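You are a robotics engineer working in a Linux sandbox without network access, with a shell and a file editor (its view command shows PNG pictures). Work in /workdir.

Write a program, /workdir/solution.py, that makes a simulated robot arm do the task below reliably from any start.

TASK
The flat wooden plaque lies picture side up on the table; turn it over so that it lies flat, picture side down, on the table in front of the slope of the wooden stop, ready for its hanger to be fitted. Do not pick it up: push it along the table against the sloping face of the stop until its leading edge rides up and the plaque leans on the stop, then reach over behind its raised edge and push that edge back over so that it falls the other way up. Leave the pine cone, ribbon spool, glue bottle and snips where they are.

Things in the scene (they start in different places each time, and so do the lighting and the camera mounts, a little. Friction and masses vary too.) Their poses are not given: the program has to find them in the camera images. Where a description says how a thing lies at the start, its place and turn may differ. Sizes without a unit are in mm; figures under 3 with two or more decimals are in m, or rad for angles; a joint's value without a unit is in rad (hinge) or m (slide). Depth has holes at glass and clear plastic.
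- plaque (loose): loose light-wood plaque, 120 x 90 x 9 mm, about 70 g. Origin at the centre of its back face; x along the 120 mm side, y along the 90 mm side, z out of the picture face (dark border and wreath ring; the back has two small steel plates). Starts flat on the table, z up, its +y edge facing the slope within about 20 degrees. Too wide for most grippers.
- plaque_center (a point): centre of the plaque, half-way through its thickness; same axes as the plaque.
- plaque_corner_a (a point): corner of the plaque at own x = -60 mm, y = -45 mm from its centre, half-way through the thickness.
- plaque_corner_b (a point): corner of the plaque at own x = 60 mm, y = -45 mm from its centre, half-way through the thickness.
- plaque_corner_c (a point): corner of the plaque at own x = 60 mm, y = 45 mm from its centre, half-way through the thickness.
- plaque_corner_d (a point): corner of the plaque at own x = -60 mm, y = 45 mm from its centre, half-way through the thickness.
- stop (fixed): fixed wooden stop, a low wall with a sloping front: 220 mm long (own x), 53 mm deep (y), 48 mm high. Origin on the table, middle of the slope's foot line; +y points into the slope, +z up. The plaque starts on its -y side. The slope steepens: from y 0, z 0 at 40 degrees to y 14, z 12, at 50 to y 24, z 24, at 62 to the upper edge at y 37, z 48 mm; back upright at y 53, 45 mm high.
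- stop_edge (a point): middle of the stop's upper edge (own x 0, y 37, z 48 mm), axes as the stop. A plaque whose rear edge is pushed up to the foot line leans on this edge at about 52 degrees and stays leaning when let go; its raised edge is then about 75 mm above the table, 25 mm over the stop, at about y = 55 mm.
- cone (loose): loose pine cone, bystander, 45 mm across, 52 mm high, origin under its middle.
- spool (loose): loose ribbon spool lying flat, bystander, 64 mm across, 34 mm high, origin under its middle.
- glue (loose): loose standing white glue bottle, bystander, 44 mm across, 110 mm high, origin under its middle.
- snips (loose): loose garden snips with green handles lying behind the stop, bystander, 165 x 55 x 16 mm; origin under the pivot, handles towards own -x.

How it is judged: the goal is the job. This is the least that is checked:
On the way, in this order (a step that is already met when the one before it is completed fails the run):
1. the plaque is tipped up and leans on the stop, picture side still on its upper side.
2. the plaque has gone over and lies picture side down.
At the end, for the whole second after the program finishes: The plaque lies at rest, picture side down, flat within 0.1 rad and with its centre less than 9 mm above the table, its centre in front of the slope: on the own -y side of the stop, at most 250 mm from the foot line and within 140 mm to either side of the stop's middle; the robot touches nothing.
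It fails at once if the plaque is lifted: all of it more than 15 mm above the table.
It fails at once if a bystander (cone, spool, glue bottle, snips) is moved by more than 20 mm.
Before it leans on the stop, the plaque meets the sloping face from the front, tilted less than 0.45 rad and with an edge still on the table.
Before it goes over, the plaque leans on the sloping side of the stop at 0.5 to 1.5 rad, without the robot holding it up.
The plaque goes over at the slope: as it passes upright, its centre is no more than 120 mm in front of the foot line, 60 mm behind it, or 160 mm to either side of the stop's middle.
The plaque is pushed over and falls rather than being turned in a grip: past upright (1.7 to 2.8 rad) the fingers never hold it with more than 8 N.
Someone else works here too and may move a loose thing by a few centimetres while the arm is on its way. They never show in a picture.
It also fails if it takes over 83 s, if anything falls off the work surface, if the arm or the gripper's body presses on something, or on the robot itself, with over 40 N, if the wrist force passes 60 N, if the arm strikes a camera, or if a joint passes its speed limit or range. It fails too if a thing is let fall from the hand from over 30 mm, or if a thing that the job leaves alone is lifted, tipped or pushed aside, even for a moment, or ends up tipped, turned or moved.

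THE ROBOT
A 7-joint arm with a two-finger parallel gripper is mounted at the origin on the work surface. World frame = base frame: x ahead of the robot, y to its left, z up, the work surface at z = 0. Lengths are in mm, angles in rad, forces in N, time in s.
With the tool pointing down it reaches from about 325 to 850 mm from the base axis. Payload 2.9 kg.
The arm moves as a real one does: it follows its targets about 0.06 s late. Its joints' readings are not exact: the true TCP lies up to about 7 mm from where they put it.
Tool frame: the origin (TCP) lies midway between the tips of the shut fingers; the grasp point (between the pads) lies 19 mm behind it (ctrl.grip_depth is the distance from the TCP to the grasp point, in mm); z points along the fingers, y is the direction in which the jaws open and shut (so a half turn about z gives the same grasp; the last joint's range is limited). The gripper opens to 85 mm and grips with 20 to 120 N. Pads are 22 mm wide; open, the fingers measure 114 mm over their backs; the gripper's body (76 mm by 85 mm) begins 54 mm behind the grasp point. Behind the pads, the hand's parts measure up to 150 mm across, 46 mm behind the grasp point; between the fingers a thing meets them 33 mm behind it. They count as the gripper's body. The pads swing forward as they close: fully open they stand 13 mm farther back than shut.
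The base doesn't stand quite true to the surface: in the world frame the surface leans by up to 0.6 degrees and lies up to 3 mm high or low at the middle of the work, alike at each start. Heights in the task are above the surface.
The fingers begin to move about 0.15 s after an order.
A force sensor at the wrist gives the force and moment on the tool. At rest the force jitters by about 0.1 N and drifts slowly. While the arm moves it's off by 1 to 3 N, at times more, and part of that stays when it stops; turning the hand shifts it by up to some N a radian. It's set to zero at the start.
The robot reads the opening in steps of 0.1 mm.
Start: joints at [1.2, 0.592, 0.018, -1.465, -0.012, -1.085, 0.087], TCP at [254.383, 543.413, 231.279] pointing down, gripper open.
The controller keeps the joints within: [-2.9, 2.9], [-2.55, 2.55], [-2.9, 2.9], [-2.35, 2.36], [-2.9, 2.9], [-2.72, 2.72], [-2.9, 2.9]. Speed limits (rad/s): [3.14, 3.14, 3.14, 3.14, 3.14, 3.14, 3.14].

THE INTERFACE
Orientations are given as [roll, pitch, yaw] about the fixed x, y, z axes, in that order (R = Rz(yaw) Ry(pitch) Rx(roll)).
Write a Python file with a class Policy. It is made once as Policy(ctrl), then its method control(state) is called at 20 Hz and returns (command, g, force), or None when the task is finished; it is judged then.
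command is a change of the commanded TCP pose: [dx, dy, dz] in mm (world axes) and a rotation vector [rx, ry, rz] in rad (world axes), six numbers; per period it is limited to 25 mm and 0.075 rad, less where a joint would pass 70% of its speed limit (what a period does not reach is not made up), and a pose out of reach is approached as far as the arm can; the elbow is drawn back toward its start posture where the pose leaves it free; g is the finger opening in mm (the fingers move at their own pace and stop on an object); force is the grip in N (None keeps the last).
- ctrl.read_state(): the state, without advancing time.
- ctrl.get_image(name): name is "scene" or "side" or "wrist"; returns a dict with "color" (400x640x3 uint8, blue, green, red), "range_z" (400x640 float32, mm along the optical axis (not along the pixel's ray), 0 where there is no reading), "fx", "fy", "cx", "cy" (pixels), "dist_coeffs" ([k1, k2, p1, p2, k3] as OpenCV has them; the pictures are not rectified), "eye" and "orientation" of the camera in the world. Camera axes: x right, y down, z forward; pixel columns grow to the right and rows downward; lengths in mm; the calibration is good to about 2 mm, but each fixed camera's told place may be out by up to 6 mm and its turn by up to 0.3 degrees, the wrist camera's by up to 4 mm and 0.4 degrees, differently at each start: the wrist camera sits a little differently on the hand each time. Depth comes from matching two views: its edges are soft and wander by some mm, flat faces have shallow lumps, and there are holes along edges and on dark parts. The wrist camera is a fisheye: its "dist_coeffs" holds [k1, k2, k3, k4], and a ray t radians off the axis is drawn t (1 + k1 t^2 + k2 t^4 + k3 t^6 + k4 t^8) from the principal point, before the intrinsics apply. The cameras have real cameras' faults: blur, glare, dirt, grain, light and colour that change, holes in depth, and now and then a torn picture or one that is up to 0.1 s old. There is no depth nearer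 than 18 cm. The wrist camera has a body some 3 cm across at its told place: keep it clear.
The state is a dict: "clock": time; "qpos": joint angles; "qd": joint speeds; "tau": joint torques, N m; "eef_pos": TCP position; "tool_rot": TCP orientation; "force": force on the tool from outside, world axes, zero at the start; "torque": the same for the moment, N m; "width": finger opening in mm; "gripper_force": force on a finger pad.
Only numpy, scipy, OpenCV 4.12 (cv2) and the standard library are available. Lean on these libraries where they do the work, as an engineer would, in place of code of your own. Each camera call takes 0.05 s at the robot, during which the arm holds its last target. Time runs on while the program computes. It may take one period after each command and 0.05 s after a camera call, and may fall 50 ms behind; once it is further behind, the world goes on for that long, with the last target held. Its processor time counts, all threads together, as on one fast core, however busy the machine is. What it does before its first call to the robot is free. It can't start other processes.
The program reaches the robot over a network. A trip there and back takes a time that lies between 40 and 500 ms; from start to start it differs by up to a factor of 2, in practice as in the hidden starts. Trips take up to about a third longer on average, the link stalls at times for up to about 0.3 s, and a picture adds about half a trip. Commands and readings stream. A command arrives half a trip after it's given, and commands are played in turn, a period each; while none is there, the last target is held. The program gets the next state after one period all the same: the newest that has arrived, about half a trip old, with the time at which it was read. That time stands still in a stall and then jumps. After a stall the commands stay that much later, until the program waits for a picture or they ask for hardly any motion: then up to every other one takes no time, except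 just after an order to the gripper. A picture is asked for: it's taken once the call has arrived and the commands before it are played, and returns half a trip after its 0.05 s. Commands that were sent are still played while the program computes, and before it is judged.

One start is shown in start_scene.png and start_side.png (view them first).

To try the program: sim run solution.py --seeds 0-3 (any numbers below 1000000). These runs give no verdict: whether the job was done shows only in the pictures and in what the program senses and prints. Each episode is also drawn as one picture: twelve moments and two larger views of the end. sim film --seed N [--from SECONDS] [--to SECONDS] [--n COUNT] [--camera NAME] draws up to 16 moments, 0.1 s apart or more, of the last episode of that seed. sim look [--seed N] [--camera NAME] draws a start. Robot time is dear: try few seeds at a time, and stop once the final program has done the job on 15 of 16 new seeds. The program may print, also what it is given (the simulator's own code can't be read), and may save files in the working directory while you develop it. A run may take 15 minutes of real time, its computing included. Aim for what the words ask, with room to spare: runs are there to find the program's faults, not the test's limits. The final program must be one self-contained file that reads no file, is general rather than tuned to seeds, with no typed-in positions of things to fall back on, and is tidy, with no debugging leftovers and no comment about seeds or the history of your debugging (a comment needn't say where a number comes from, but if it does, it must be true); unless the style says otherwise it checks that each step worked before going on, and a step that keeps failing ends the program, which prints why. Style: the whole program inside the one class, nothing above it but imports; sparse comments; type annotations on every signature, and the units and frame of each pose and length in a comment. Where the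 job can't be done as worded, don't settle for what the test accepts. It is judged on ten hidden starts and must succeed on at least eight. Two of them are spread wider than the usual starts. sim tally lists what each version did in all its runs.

View /workdir/start_scene.png

View /workdir/start_side.png

```bash
cd /workdir; ls -la; sim --help; sim run --help; sim film --help; sim look --help; nproc; python3 -c "import numpy, scipy, cv2; print(numpy.__version__, scipy.__version__, cv2.__version__)"
```

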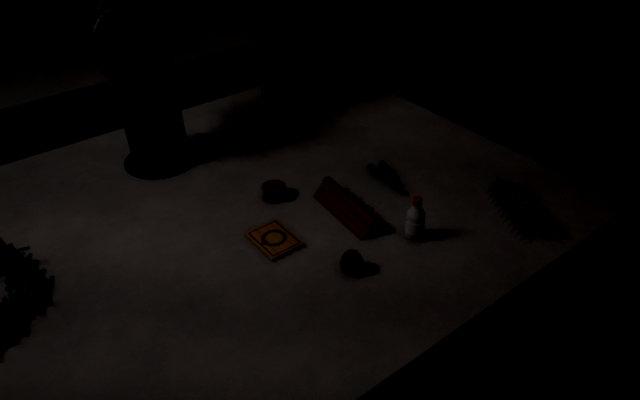

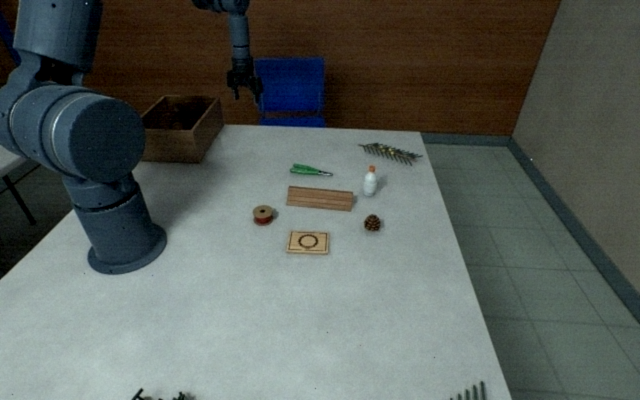

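```text
total 468
drwxr-xr-x  3 agent agent   4096 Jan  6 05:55 .
drwxr-xr-x 23 root  root    4096 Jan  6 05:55 ..
drwxr-xr-x  2 agent agent   4096 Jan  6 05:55 pics
-rw-r--r--  1 agent agent 120471 Jan  1  1970 start_scene.png
-rw-r--r--  1 agent agent 343494 Jan  1  1970 start_side.png
usage: sim [-h] {run,look,film,tally} ...

positional arguments:
  {run,look,film,tally}

options:
  -h, --help            show this help message and exit
usage: sim run [-h] [--seeds SEEDS] [--film] program

positional arguments:
  program

options:
  -h, --help     show this help message and exit
  --seeds SEEDS
  --film
usage: sim film [-h] [--seed SEED] [--from START] [--to STOP] [--n N]
                [--camera CAMERA]

options:
  -h, --help       show this help message and exit
  --seed SEED
  --from START
  --to STOP
  --n N
  --camera CAMERA
usage: sim look [-h] [--seed SEED] [--camera CAMERA]

options:
  -h, --help       show this help message and exit
  --seed SEED
  --camera CAMERA
4
2.3.5 1.16.1 4.12.0
```

```bash
cd /workdir; mkdir -p data; cat > cap.py <<'E'
import numpy as np, pickle, time, os
class Policy:
    def __init__(s, ctrl):
        s.c=ctrl
        st=ctrl.read_state(); print(st, ctrl.grip_depth, [a for a in dir(ctrl) if not a.startswith('_')])
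        d={}
        for n in ['scene','side','wrist']:
            d[n]=ctrl.get_image(n); print(n,{k:v for k,v in d[n].items() if k not in('color','range_z')}, ctrl.read_state()['clock'])
        d['st']=st
        i=0
        while os.path.exists(f'data/c{i}.pkl'): i+=1
        pickle.dump(d,open(f'data/c{i}.pkl','wb'))
    def control(s,st):
        return None
E
sim run cap.py --seeds 0-5; ls data pics
```

```text
seed 0: ran (1.9 s)
  peaks (forces smoothed over 0.04 s; joint_speed as a share of its limit): {'wrist_N': 0.14, 'joint_speed': 0.0}
  printed:
    {'clock': 0.0, 'qpos': array([ 1.19961915,  0.59201252,  0.01993165, -1.4712983 , -0.01051842,
           -1.08488853,  0.08720458]), 'qd': array([-0.00577796, -0.00150482, -0.00475488,  0.00019976,  0.00020575,
            0.00117272, -0.00027897]), 'tau': array([-1.34963463e-01, -1.26212835e+02, -7.04140756e+00,  2.26429241e+01,
           -1.76877426e+00, -1.26992026e-02,  5.72401303e-02]), 'eef_pos': array([252.03174122, 540.84395269, 228.88536367]), 'tool_rot': array([-3.14031116,  0.00661922,  1.13392527]), 'force': array([0., 0., 0.]), 'torque': array([-0.00202664, -0.0013109 , -0.00304838]), 'gripper_force': 0.0, 'width': 85.422} 18.700000000000003 ['MotionError', 'get_image', 'grip_depth', 'read_state']
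    scene {'fx': 539.6, 'fy': 539.6, 'cx': 319.5, 'cy': 199.5, 'dist_coeffs': array([0., 0., 0., 0., 0.]), 'eye': array([1366.5879953 , -447.20111053,  858.34523608]), 'orientation': array([-2.23641755,  0.00434711,  0.90744897])} 0.15
    side {'fx': 366.26666666666665, 'fy': 366.26666666666665, 'cx': 319.5, 'cy': 199.5, 'dist_coeffs': array([-0.05,  0.06,  0.  ,  0.  ,  0.  ]), 'eye': array([ 594.07426683, -742.19007183,  746.42219375]), 'orientation': array([-2.21824927, -0.00590909,  0.02712357])} 0.35
    wrist {'fx': 152.5, 'fy': 152.2, 'cx': 320.5, 'cy': 197.15, 'dist_coeffs': array([ 0.1013, -0.0175,  0.    ,  0.    ]), 'eye': array([291.98100191, 612.26366203, 370.28623758]), 'orientation': array([ 2.81176997e+00,  2.04685341e-03, -4.36101770e-01])} 0.55
seed 1: ran (1.97 s)
  peaks (forces smoothed over 0.04 s; joint_speed as a share of its limit): {'wrist_N': 0.14, 'joint_speed': 0.0}
  printed:
    {'clock': 0.0, 'qpos': array([ 1.19962204,  0.59201517,  0.01992762, -1.47130118, -0.0105176 ,
           -1.08488088,  0.08719886]), 'qd': array([-5.61690874e-03, -1.09581113e-03, -2.65367956e-03,  1.15251473e-03,
            3.43998317e-04,  3.36752850e-04,  3.65588491e-05]), 'tau': array([-1.26613811e-01, -1.26150706e+02, -7.01153973e+00,  2.27168821e+01,
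           -1.71343024e+00,  1.11628149e-02,  5.62673520e-02]), 'eef_pos': array([252.03213798, 540.84417735, 228.88314487]), 'tool_rot': array([-3.14031239,  0.00661702,  1.13393015]), 'force': array([0., 0., 0.]), 'torque': array([ 0.00300817, -0.00688256,  0.00203628]), 'gripper_force': 0.0, 'width': 85.422} 18.700000000000003 ['MotionError', 'get_image', 'grip_depth', 'read_state']
    scene {'fx': 539.6, 'fy': 539.6, 'cx': 319.5, 'cy': 199.5, 'dist_coeffs': array([0., 0., 0., 0., 0.]), 'eye': array([1369.33038743, -468.93039378,  820.14474214]), 'orientation': array([-2.20793290e+00, -9.72373085e-04,  8.90447976e-01])} 0.1667
    side {'fx': 366.26666666666665, 'fy': 366.26666666666665, 'cx': 319.5, 'cy': 199.5, 'dist_coeffs': array([-0.05,  0.06,  0.  ,  0.  ,  0.  ]), 'eye': array([ 593.6601013 , -727.74283284,  760.72253677]), 'orientation': array([-2.23155912,  0.02390245,  0.00554528])} 0.3833
    wrist {'fx': 152.5, 'fy': 152.2, 'cx': 320.5, 'cy': 197.15, 'dist_coeffs': array([ 0.1013, -0.0175,  0.    ,  0.    ]), 'eye': array([291.93568884, 612.2907737 , 370.28759945]), 'orientation': array([ 2.81178255e+00,  2.07199766e-03, -4.36035387e-01])} 0.6167
seed 2: ran (1.94 s)
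  peaks (forces smoothed over 0.04 s; joint_speed as a share of its limit): {'wrist_N': 0.14, 'joint_speed': 0.0}
  printed:
    {'clock': 0.0, 'qpos': array([ 1.19962593,  0.59201526,  0.01992948, -1.47129857, -0.01052075,
           -1.08487856,  0.08720079]), 'qd': array([-0.00399009, -0.00065639, -0.00318277, -0.00060315,  0.00020804,
           -0.0002252 , -0.00030388]), 'tau': array([-1.36084300e-01, -1.26207733e+02, -7.10439693e+00,  2.26422464e+01,
           -1.75175327e+00, -8.48257306e-03, -9.96256856e-03]), 'eef_pos': array([252.03088166, 540.84761942, 228.88396619]), 'tool_rot': array([-3.14031372,  0.00661203,  1.13393511]), 'force': array([0., 0., 0.]), 'torque': array([ 0.0007576 ,  0.00395244, -0.00215265]), 'gripper_force': 0.0, 'width': 85.422} 18.700000000000003 ['MotionError', 'get_image', 'grip_depth', 'read_state']
    scene {'fx': 539.6, 'fy': 539.6, 'cx': 319.5, 'cy': 199.5, 'dist_coeffs': array([0., 0., 0., 0., 0.]), 'eye': array([1385.87729871, -441.16177531,  844.03851469]), 'orientation': array([-2.23530643,  0.02597555,  0.90949932])} 0.1667
    side {'fx': 366.26666666666665, 'fy': 366.26666666666665, 'cx': 319.5, 'cy': 199.5, 'dist_coeffs': array([-0.05,  0.06,  0.  ,  0.  ,  0.  ]), 'eye': array([ 589.96252297, -723.63241299,  782.4509973 ]), 'orientation': array([-2.25749236, -0.01054305,  0.01527167])} 0.3667
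    wrist {'fx': 152.5, 'fy': 152.2, 'cx': 320.5, 'cy': 197.15, 'dist_coeffs': array([ 0.1013, -0.0175,  0.    ,  0.    ]), 'eye': array([291.93555823, 612.29091495, 370.28459962]), 'orientation': array([ 2.81177734e+00,  2.07388608e-03, -4.36032407e-01])} 0.5917
seed 3: ran (1.95 s)
  peaks (forces smoothed over 0.04 s; joint_speed as a share of its limit): {'wrist_N': 0.14, 'joint_speed': 0.0}
  printed:
    {'clock': 0.0, 'qpos': array([ 1.19962313,  0.59201474,  0.01992659, -1.4712989 , -0.01051371,
           -1.0848824 ,  0.0872017 ]), 'qd': array([-0.00456497, -0.00043903, -0.00406012, -0.00034672, -0.00032553,
           -0.00116932, -0.0004475 ]), 'tau': array([-7.30068299e-02, -1.26181202e+02, -7.07195989e+00,  2.25855066e+01,
           -1.75336852e+00,  2.75788521e-02,  6.92340099e-02]), 'eef_pos': array([252.03110578, 540.84508475, 228.88398887]), 'tool_rot': array([-3.14030949,  0.00661611,  1.13392571]), 'force': array([0., 0., 0.]), 'torque': array([-0.00200207, -0.00278324, -0.00425606]), 'gripper_force': 0.0, 'width': 85.422} 18.700000000000003 ['MotionError', 'get_image', 'grip_depth', 'read_state']
    scene {'fx': 539.6, 'fy': 539.6, 'cx': 319.5, 'cy': 199.5, 'dist_coeffs': array([0., 0., 0., 0., 0.]), 'eye': array([1385.10291487, -456.59147442,  845.44163557]), 'orientation': array([-2.23506203,  0.01240396,  0.91014595])} 0.1667
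    side {'fx': 366.26666666666665, 'fy': 366.26666666666665, 'cx': 319.5, 'cy': 199.5, 'dist_coeffs': array([-0.05,  0.06,  0.  ,  0.  ,  0.  ]), 'eye': array([ 573.62151791, -718.33069066,  746.94840672]), 'orientation': array([-2.22775987, -0.00688978,  0.01990151])} 0.375
    wrist {'fx': 152.5, 'fy': 152.2, 'cx': 320.5, 'cy': 197.15, 'dist_coeffs': array([ 0.1013, -0.0175,  0.    ,  0.    ]), 'eye': array([291.93348106, 612.2928449 , 370.28554025]), 'orientation': array([ 2.81177939e+00,  2.07573266e-03, -4.36027243e-01])} 0.5917
seed 4: ran (1.96 s)
  peaks (forces smoothed over 0.04 s; joint_speed as a share of its limit): {'wrist_N': 0.14, 'joint_speed': 0.0}
  printed:
    {'clock': 0.0, 'qpos': array([ 1.19962272,  0.59201529,  0.01992866, -1.47129658, -0.010517  ,
           -1.0848826 ,  0.08719542]), 'qd': array([-4.99505459e-03, -1.53776927e-03, -4.34838466e-03,  4.59497357e-04,
            9.68642311e-05, -7.19831353e-04, -4.50355967e-04]), 'tau': array([-1.13788109e-01, -1.26258015e+02, -7.09466396e+00,  2.26536402e+01,
           -1.78163192e+00,  7.33094322e-02, -2.50133921e-02]), 'eef_pos': array([252.03172856, 540.84645039, 228.88444634]), 'tool_rot': array([-3.14031104,  0.00661435,  1.13393481]), 'force': array([0., 0., 0.]), 'torque': array([ 0.00790527, -0.0056779 ,  0.00848936]), 'gripper_force': 0.0, 'width': 85.422} 18.700000000000003 ['MotionError', 'get_image', 'grip_depth', 'read_state']
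    scene {'fx': 539.6, 'fy': 539.6, 'cx': 319.5, 'cy': 199.5, 'dist_coeffs': array([0., 0., 0., 0., 0.]), 'eye': array([1382.67363758, -431.51239399,  844.8785393 ]), 'orientation': array([-2.21385881,  0.01678015,  0.91616613])} 0.1667
    side {'fx': 366.26666666666665, 'fy': 366.26666666666665, 'cx': 319.5, 'cy': 199.5, 'dist_coeffs': array([-0.05,  0.06,  0.  ,  0.  ,  0.  ]), 'eye': array([ 609.31281907, -754.7652801 ,  775.46767257]), 'orientation': array([-2.22755331e+00,  7.40943242e-04,  6.94409221e-02])} 0.3833
    wrist {'fx': 152.5, 'fy': 152.2, 'cx': 320.5, 'cy': 197.15, 'dist_coeffs': array([ 0.1013, -0.0175,  0.    ,  0.    ]), 'eye': array([291.92852469, 612.29379789, 370.28591855]), 'orientation': array([ 2.81178104e+00,  2.07503080e-03, -4.36028243e-01])} 0.6083
seed 5: ran (2.12 s)
  peaks (forces smoothed over 0.04 s; joint_speed as a share of its limit): {'wrist_N': 0.14, 'joint_speed': 0.0}
  printed:
    {'clock': 0.0, 'qpos': array([ 1.19962335,  0.59201222,  0.01992791, -1.47130331, -0.01051645,
           -1.08488623,  0.08719455]), 'qd': array([-0.00521682, -0.00202495, -0.00350787,  0.00018259,  0.00015992,
           -0.00188825, -0.00108889]), 'tau': array([-8.78741187e-02, -1.26273105e+02, -7.03772144e+00,  2.25569088e+01,
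           -1.79284331e+00, -2.39122927e-02,  8.25941725e-02]), 'eef_pos': array([252.03002321, 540.84221007, 228.88411226]), 'tool_rot': array([-3.14031164,  0.00662163,  1.13393551]), 'force': array([0., 0., 0.]), 'torque': array([-0.00066809,  0.00178826,  0.00286659]), 'gripper_force': 0.0, 'width': 85.422} 18.700000000000003 ['MotionError', 'get_image', 'grip_depth', 'read_state']
    scene {'fx': 539.6, 'fy': 539.6, 'cx': 319.5, 'cy': 199.5, 'dist_coeffs': array([0., 0., 0., 0., 0.]), 'eye': array([1372.90089157, -459.52198537,  844.31154977]), 'orientation': array([-2.22574989, -0.0086026 ,  0.90768947])} 0.1917
    side {'fx': 366.26666666666665, 'fy': 366.26666666666665, 'cx': 319.5, 'cy': 199.5, 'dist_coeffs': array([-0.05,  0.06,  0.  ,  0.  ,  0.  ]), 'eye': array([ 576.69251777, -731.00875213,  766.21733065]), 'orientation': array([-2.21851364e+00,  2.12094267e-02,  3.99921152e-04])} 0.475
    wrist {'fx': 152.5, 'fy': 152.2, 'cx': 320.5, 'cy': 197.15, 'dist_coeffs': array([ 0.1013, -0.0175,  0.    ,  0.    ]), 'eye': array([291.98829189, 612.26036608, 370.28564413]), 'orientation': array([ 2.81176891e+00,  2.04314202e-03, -4.36110782e-01])} 0.7417
6 run
data:
c0.pkl
c1.pkl
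c2.pkl
c3.pkl
c4.pkl
c5.pkl

pics:
```

```bash
cd /workdir; cat > v.py <<'E'
import numpy as np,pickle,cv2
from scipy.spatial.transform import Rotation as R
def cloud(im,fish=False):
    K=np.array([[im['fx'],0,im['cx']],[0,im['fy'],im['cy']],[0,0,1]])
    u,v=np.meshgrid(np.arange(640.),np.arange(400.)); p=np.stack([u,v],-1).reshape(-1,1,2)
    n=(cv2.fisheye.undistortPoints(p,K,np.array(im['dist_coeffs'][:4])) if fish else cv2.undistortPoints(p,K,im['dist_coeffs'])).reshape(400,640,2)
    r=np.dstack([n,np.ones((400,640))])@R.from_euler('xyz',im['orientation']).as_matrix().T
    return im['eye']+r*im['range_z'][...,None], im['range_z']>0
if __name__=='__main__':
  rows=[];rows2=[]
  for i in range(6):
    d=pickle.load(open(f'data/c{i}.pkl','rb'))
    rows.append(np.hstack([d[n]['color'] for n in['scene','side','wrist']]))
    r=[]
    for n in['scene','side','wrist']:
        P,ok=cloud(d[n],n=='wrist')
        h=cv2.applyColorMap(np.clip((P[...,2]+15)*4,0,255).astype('u1'),cv2.COLORMAP_TURBO);h[~ok]=0;r.append(h)
    rows2.append(np.hstack(r))
  cv2.imwrite('a.png',np.vstack(rows[:3]));cv2.imwrite('a2.png',np.vstack(rows[3:]));cv2.imwrite('b.png',np.vstack(rows2[:3]))
E
python3 v.py
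```

View /workdir/a.png

View /workdir/a2.png

View /workdir/b.png

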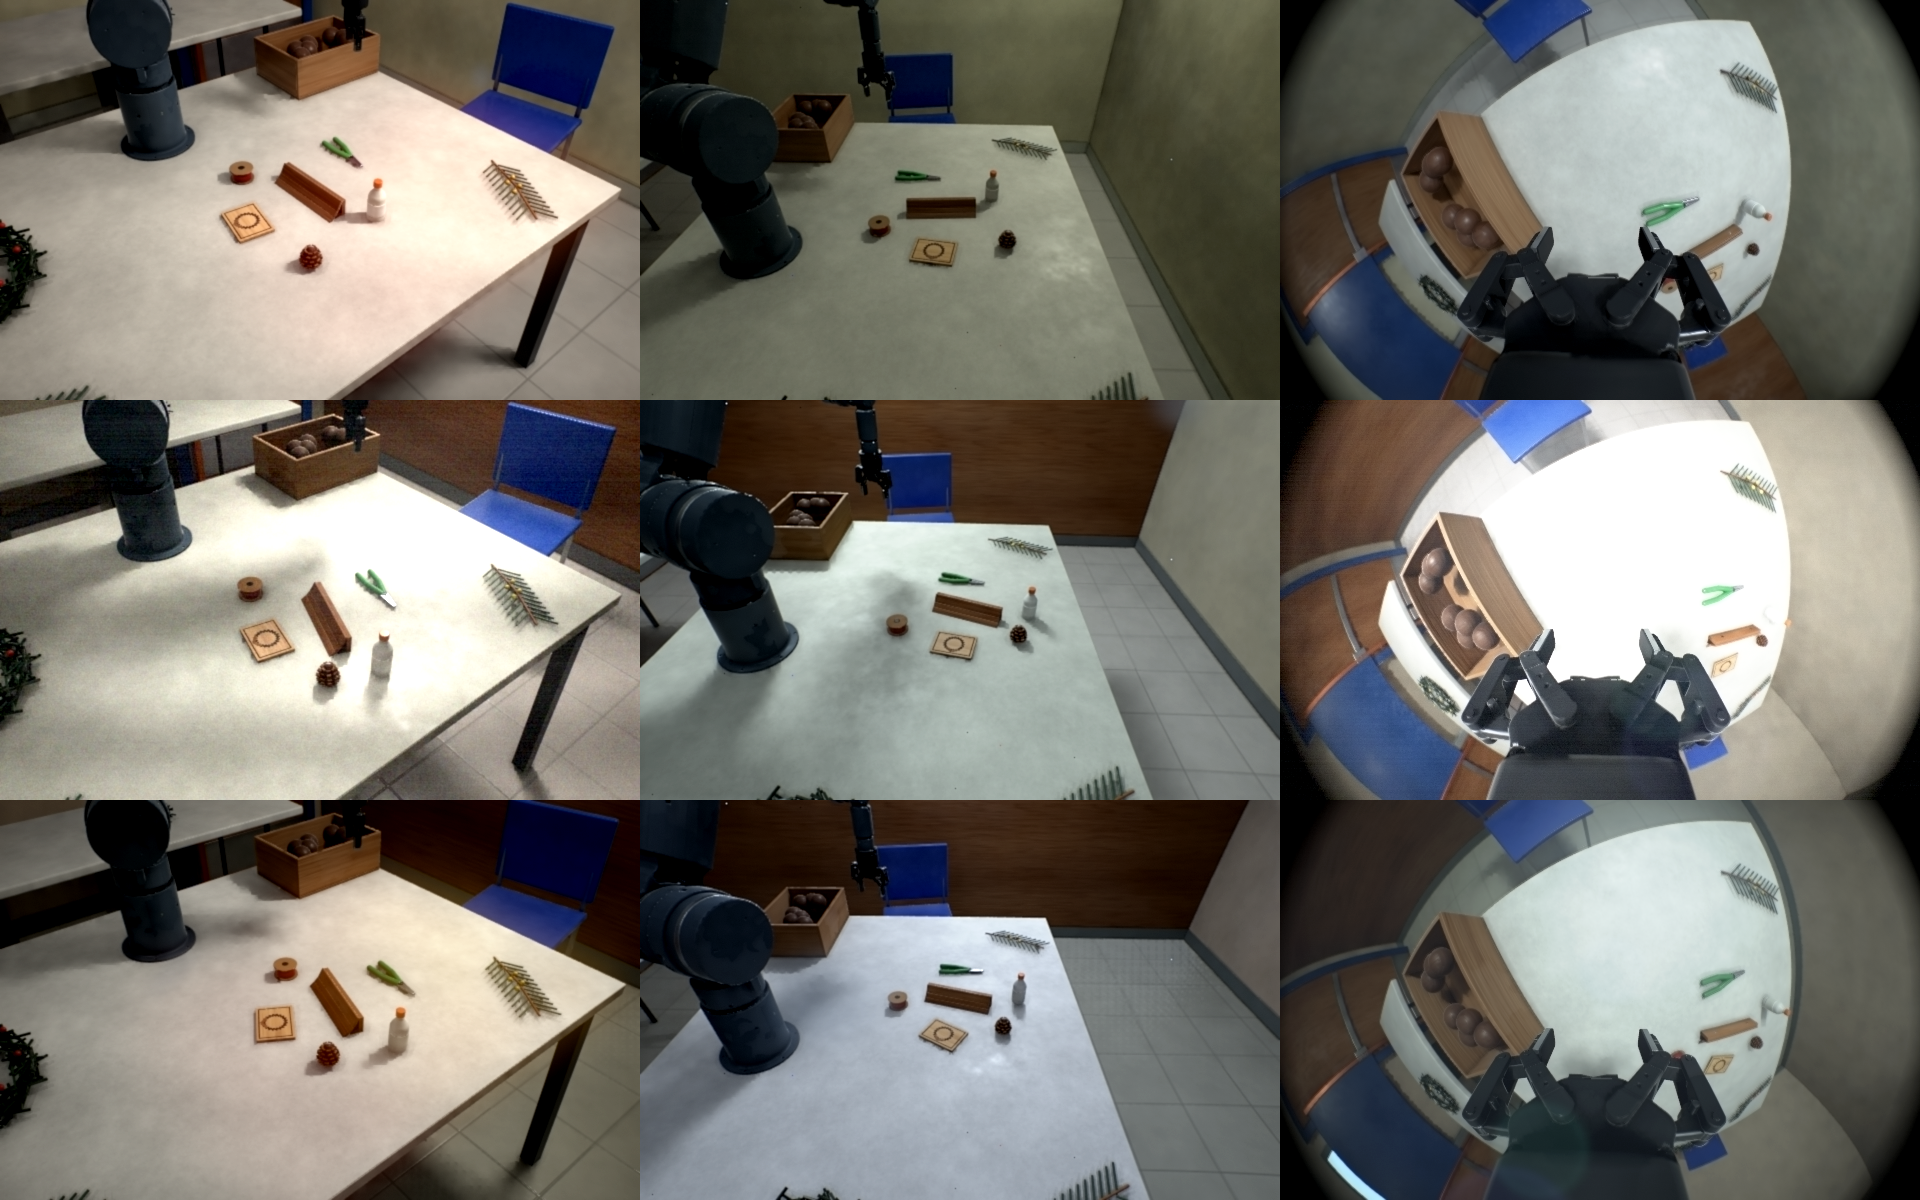

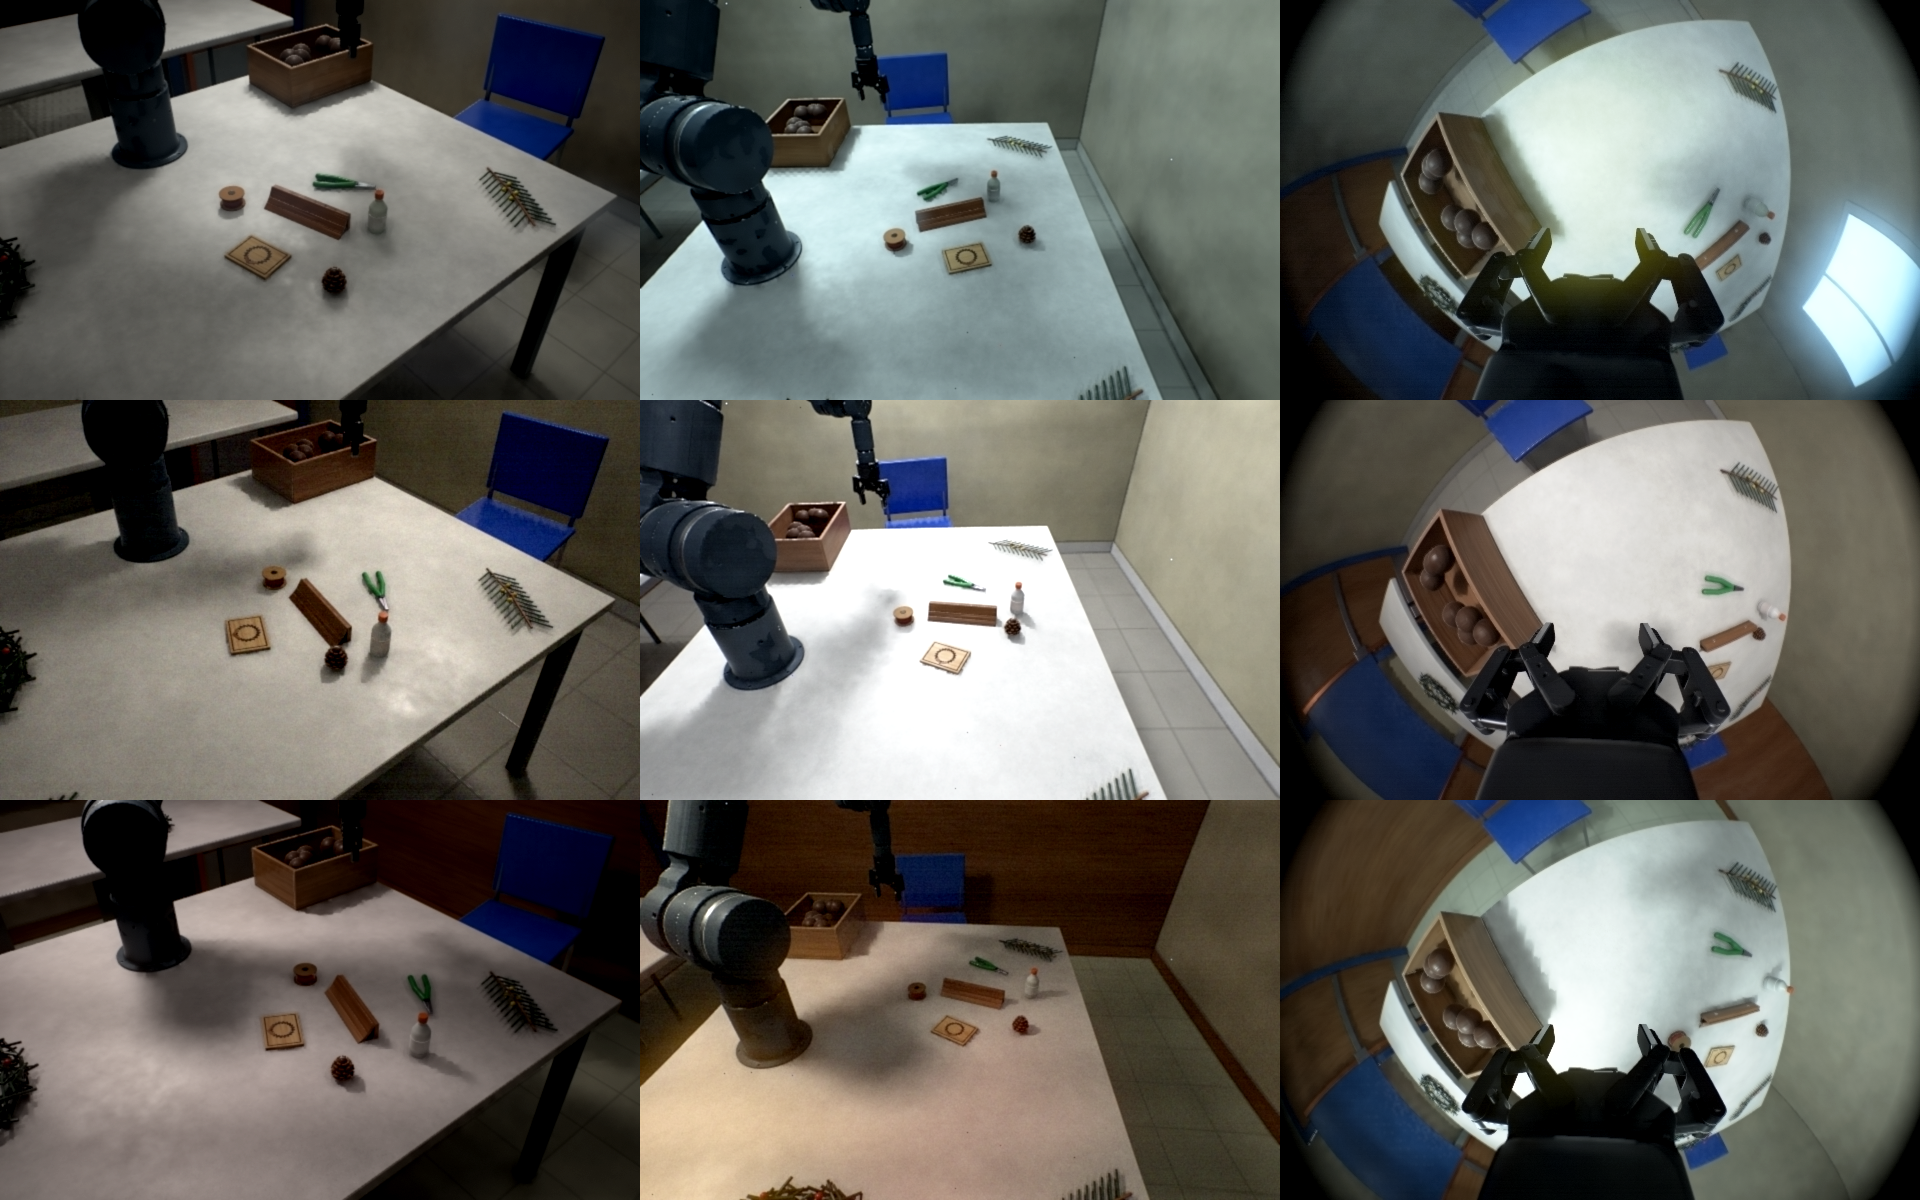

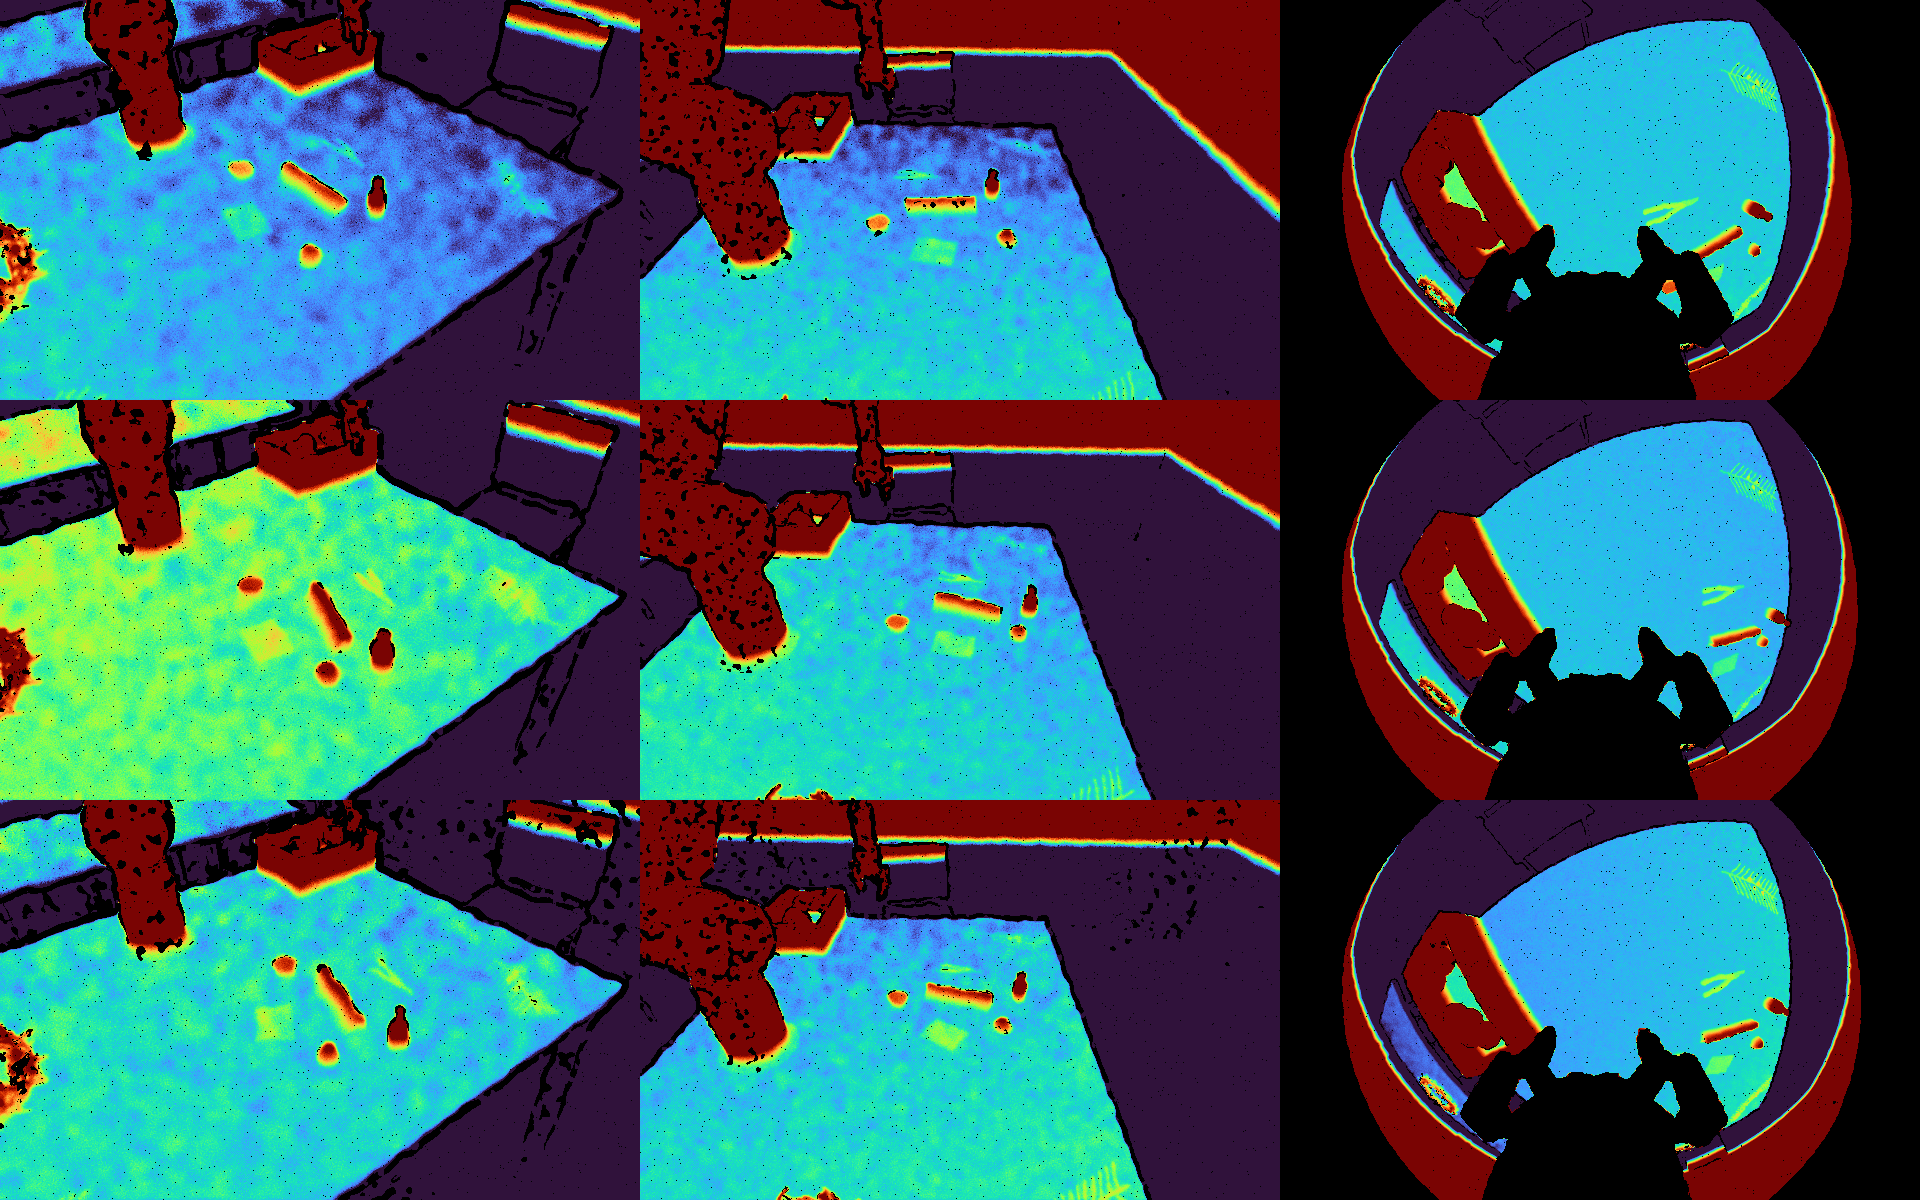

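```bash
cd /workdir; cat > p1.py <<'E'
import numpy as np,pickle,cv2,time
from v import cloud
from scipy import ndimage
from scipy.optimize import least_squares
for i in range(6):
    d=pickle.load(open(f'data/c{i}.pkl','rb'))
    z=d['wrist']['range_z'];print('minz',z[z>0].min())
    for n in['scene','side','wrist']:
        P,ok=cloud(d[n],n=='wrist')
        r=np.hypot(P[...,0],P[...,1]); ok&=(r>250)&(r<950)&(P[...,0]>200)
        Q=P[ok&(abs(P[...,2])<30)][::7];A=np.c_[Q[:,:2],np.ones(len(Q))];k=np.ones(len(Q),bool)
        for t in(10,6,4,4):
            c=np.linalg.lstsq(A[k],Q[k,2],rcond=None)[0];k=abs(A@c-Q[:,2])<t
        h=P[...,2]-P[...,:2]@c[:2]-c[2]
        print(i,n,np.degrees(c[:2]).round(2),(c@[550,0,1]).round(1),np.std((A@c-Q[:,2])[k]).round(2))
        for lo,hi in((18,200),(5,14)):
          hs=h if lo>10 else cv2.medianBlur(np.where(ok,h,0).astype('f4'),5)
          L,m=ndimage.label(ok&(hs>lo)&(hs<hi))
          for j in range(1,m+1):
            q=P[L==j]
            if len(q)<60: continue
            (cx,cy),(a,b),an=cv2.minAreaRect(q[:,:2].astype('f4'))
            if lo<10 and not(100<max(a,b)<160 and min(a,b)>70):continue
            print('    ',lo,len(q),np.round([cx,cy,a,b,an,np.percentile(h[L==j],95)]))
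E
python3 p1.py
```

```text
minz 180.01389
0 scene [-0.08 -0.56] -1.6 1.94
     18 328 [305. 100.  64.  84.  66.  36.]
     18 1221 [482. 203. 255.  72.   5.  46.]
     18 477 [647. 277.  41.  90.  50. 100.]
     18 1799 [ 329. -463.   80.  252.   78.   48.]
     18 372 [688.  48.  47.  66.  54.  47.]
     5 1133 [481.   7.  88. 138.  82.  12.]
0 side [-0.03 -0.74] -0.1 1.83
     18 283 [669. 285. 101.  48.  86.  96.]
     18 800 [499. 204. 226.  76.   6.  44.]
     18 280 [317. 106.  64.  79.  39.  36.]
     18 215 [695.  50.  48.  64.   9.  51.]
     5 1002 [494.   9. 103. 121.  79.  13.]
0 wrist [-0.04 -0.14] 3.4 0.9
     18 327 [718. 224.  46. 199.  47. 105.]
     18 512 [532. 194. 198.  62.   2.  46.]
     18 105 [714.  28.  47. 107.  28.  49.]
     18 155 [315. 174.  47. 241.   1.  42.]
minz 180.0245
1 scene [-0.31 -0.26] 10.9 1.96
     18 330 [378.  95.  60.  76.  45.  35.]
     18 1147 [581. 187.  53. 258.  70.  46.]
     18 1601 [ 324. -455.   68.  255.   76.   52.]
     18 698 [765. 193.  48. 126.  49. 100.]
     18 393 [740.  59.  51.  63.  82.  49.]
     5 1233 [564.  24.  95. 123.  78.  14.]
1 side [-0.3  -0.33] 2.0 1.8
     18 318 [798. 198. 123.  51.  82.  94.]
     18 867 [598. 193.  84. 226.  71.  46.]
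     18 255 [384.  95.  66.  68.  69.  36.]
     18 174 [748.  60.  46.  56.  19.  46.]
     18 82 [ 238. -425.   31.   14.   78.   43.]
     18 144 [ 331. -429.   23.   50.   63.   49.]
     18 72 [ 269. -430.   11.   56.   89.   33.]
     5 892 [561.  26.  98. 132.  74.  13.]
1 wrist [-0.15 -0.05] 1.0 0.89
     18 212 [857. 126.  43. 206.  50. 101.]
     18 476 [609. 174.  49. 242.  71.  46.]
     18 91 [763.  48.  44.  73.  44.  46.]
minz 180.01581
2 scene [-0.1  -0.14] 4.9 1.97
     18 326 [368. 203.  59.  91.  55.  39.]
     18 1048 [563. 229.  53. 256.  75.  47.]
     18 555 [772. 236.  47.  76.  20.  94.]
     18 1794 [ 327. -458.   83.  260.   77.   49.]
     18 328 [706.  83.  42.  66.  53.  47.]
     5 1083 [528.  61.  89. 139.  59.  14.]
2 side [ 0.2  -0.39] 3.9 1.8
     18 292 [789. 272. 140.  46.  77.  93.]
     18 787 [575. 233.  73. 237.  74.  44.]
     18 220 [384. 204.  60.  75.  31.  38.]
     18 183 [714.  86.  47.  62.  18.  45.]
     18 138 [ 337. -425.   22.   48.   59.   48.]
     5 247 [561. 391.  84. 114.  69.  15.]
     5 838 [539.  54.  97. 122.  62.  14.]
2 wrist [ 0.34 -0.2 ] 3.5 0.91
     18 267 [838. 188.  48. 208.  54.  99.]
     18 539 [596. 212.  48. 266.  75.  46.]
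     18 101 [735.  60.  47. 103.  49.  47.]
     5 381 [535.  58.  94. 127.  60.  10.]
minz 180.0142
3 scene [-0.04 -0.29] -1.1 1.95
     18 1374 [532. 175. 229.  70.  18.  44.]
     18 304 [369.  48.  70.  66.  22.  35.]
     18 560 [675. 269.  44.  74.  36.  99.]
     18 1164 [ 321. -448.   56.  238.   77.   50.]
     18 350 [760.  60.  60.  50.   3.  48.]
     5 537 [473. 317. 130.  88.  45.  15.]
     5 1382 [583. -17. 138.  97.  16.  13.]
3 side [-0.26 -0.49] -4.0 1.77
     18 250 [682. 285.  45.  98.   8.  93.]
     18 896 [543. 181. 235.  71.  18.  45.]
     18 200 [767.  71.  45.  74.   4.  47.]
     18 277 [383.  57.  69.  64.  56.  35.]
     5 312 [484. 330. 157.  71.  51.  15.]
     5 1033 [588.  -9. 124. 106.  14.  12.]
3 wrist [ 0.04 -0.16] 1.1 0.91
     18 308 [739. 214.  46. 212.  46. 105.]
     18 603 [550. 164. 224.  68.  15.  45.]
     18 96 [787.  41.  44. 106.  35.  47.]
     5 308 [593. -12. 119. 109.  17.  10.]
minz 180.01865
4 scene [-0.25 -0.54] 0.5 2.0
     18 258 [369. 179.  54.  78.  74.  34.]
     18 1101 [560. 196.  61. 236.  84.  47.]
     18 567 [734. 224.  44.  89.  51.  97.]
     18 1224 [ 324. -455.   59.  253.   76.   49.]
     18 193 [715. 112.  37.  69.  26.  45.]
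     5 1170 [513.  -2.  94. 133.  69.  11.]
4 side [ 0.01 -0.31] 2.9 1.87
     18 273 [749. 233.  94.  50.  82.  94.]
     18 859 [569. 204.  76. 228.  81.  46.]
     18 241 [376. 189.  62.  85.   5.  37.]
     18 148 [723. 119.  65.  40.  83.  49.]
     5 203 [593. 377.  70. 105.  83.  15.]
     5 862 [519.   6.  93. 120.  69.  12.]
4 wrist [ 0.22 -0.12] -0.2 0.89
     18 267 [795. 187.  46. 161.  49. 101.]
     18 679 [630. 173.  86. 339.  67.  46.]
     5 217 [546.  25.  80. 153.  16.  11.]
minz 180.00063
5 scene [-0.26 -0.38] 3.0 1.97
     18 334 [370. 276.  59.  99.  60.  34.]
     18 997 [569. 280.  53. 250.  71.  46.]
     18 525 [763. 317.  46. 111.  44.  97.]
     18 1416 [ 323. -449.   67.  248.   77.   50.]
     18 369 [734. 113.  48.  52.  48.  51.]
     5 1177 [518.  91. 102. 143.  54.  12.]
5 side [-0.21 -0.29] 1.0 1.79
     18 267 [795. 336. 143.  49.  82.  96.]
     18 712 [582. 286.  77. 231.  74.  43.]
     18 194 [384. 275.  64.  79.   9.  37.]
     18 167 [739. 116.  62.  47.  77.  46.]
     18 1109 [ 297. -444.   69.  191.   86.   59.]
     5 277 [634. 477. 101. 147.  81.  15.]
     5 772 [533.  90. 102. 130.  59.  13.]
5 wrist [ 0.04 -0.18] -1.7 0.91
     18 272 [852. 271.  46. 191.  61. 105.]
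     18 541 [594. 281.  38. 233.  76.  46.]
     18 105 [766. 110.  48.  94.  68.  49.]
     18 216 [373. 300.  56. 141.  41.  44.]
     5 428 [538.  96.  97. 139.  62.  10.]
```

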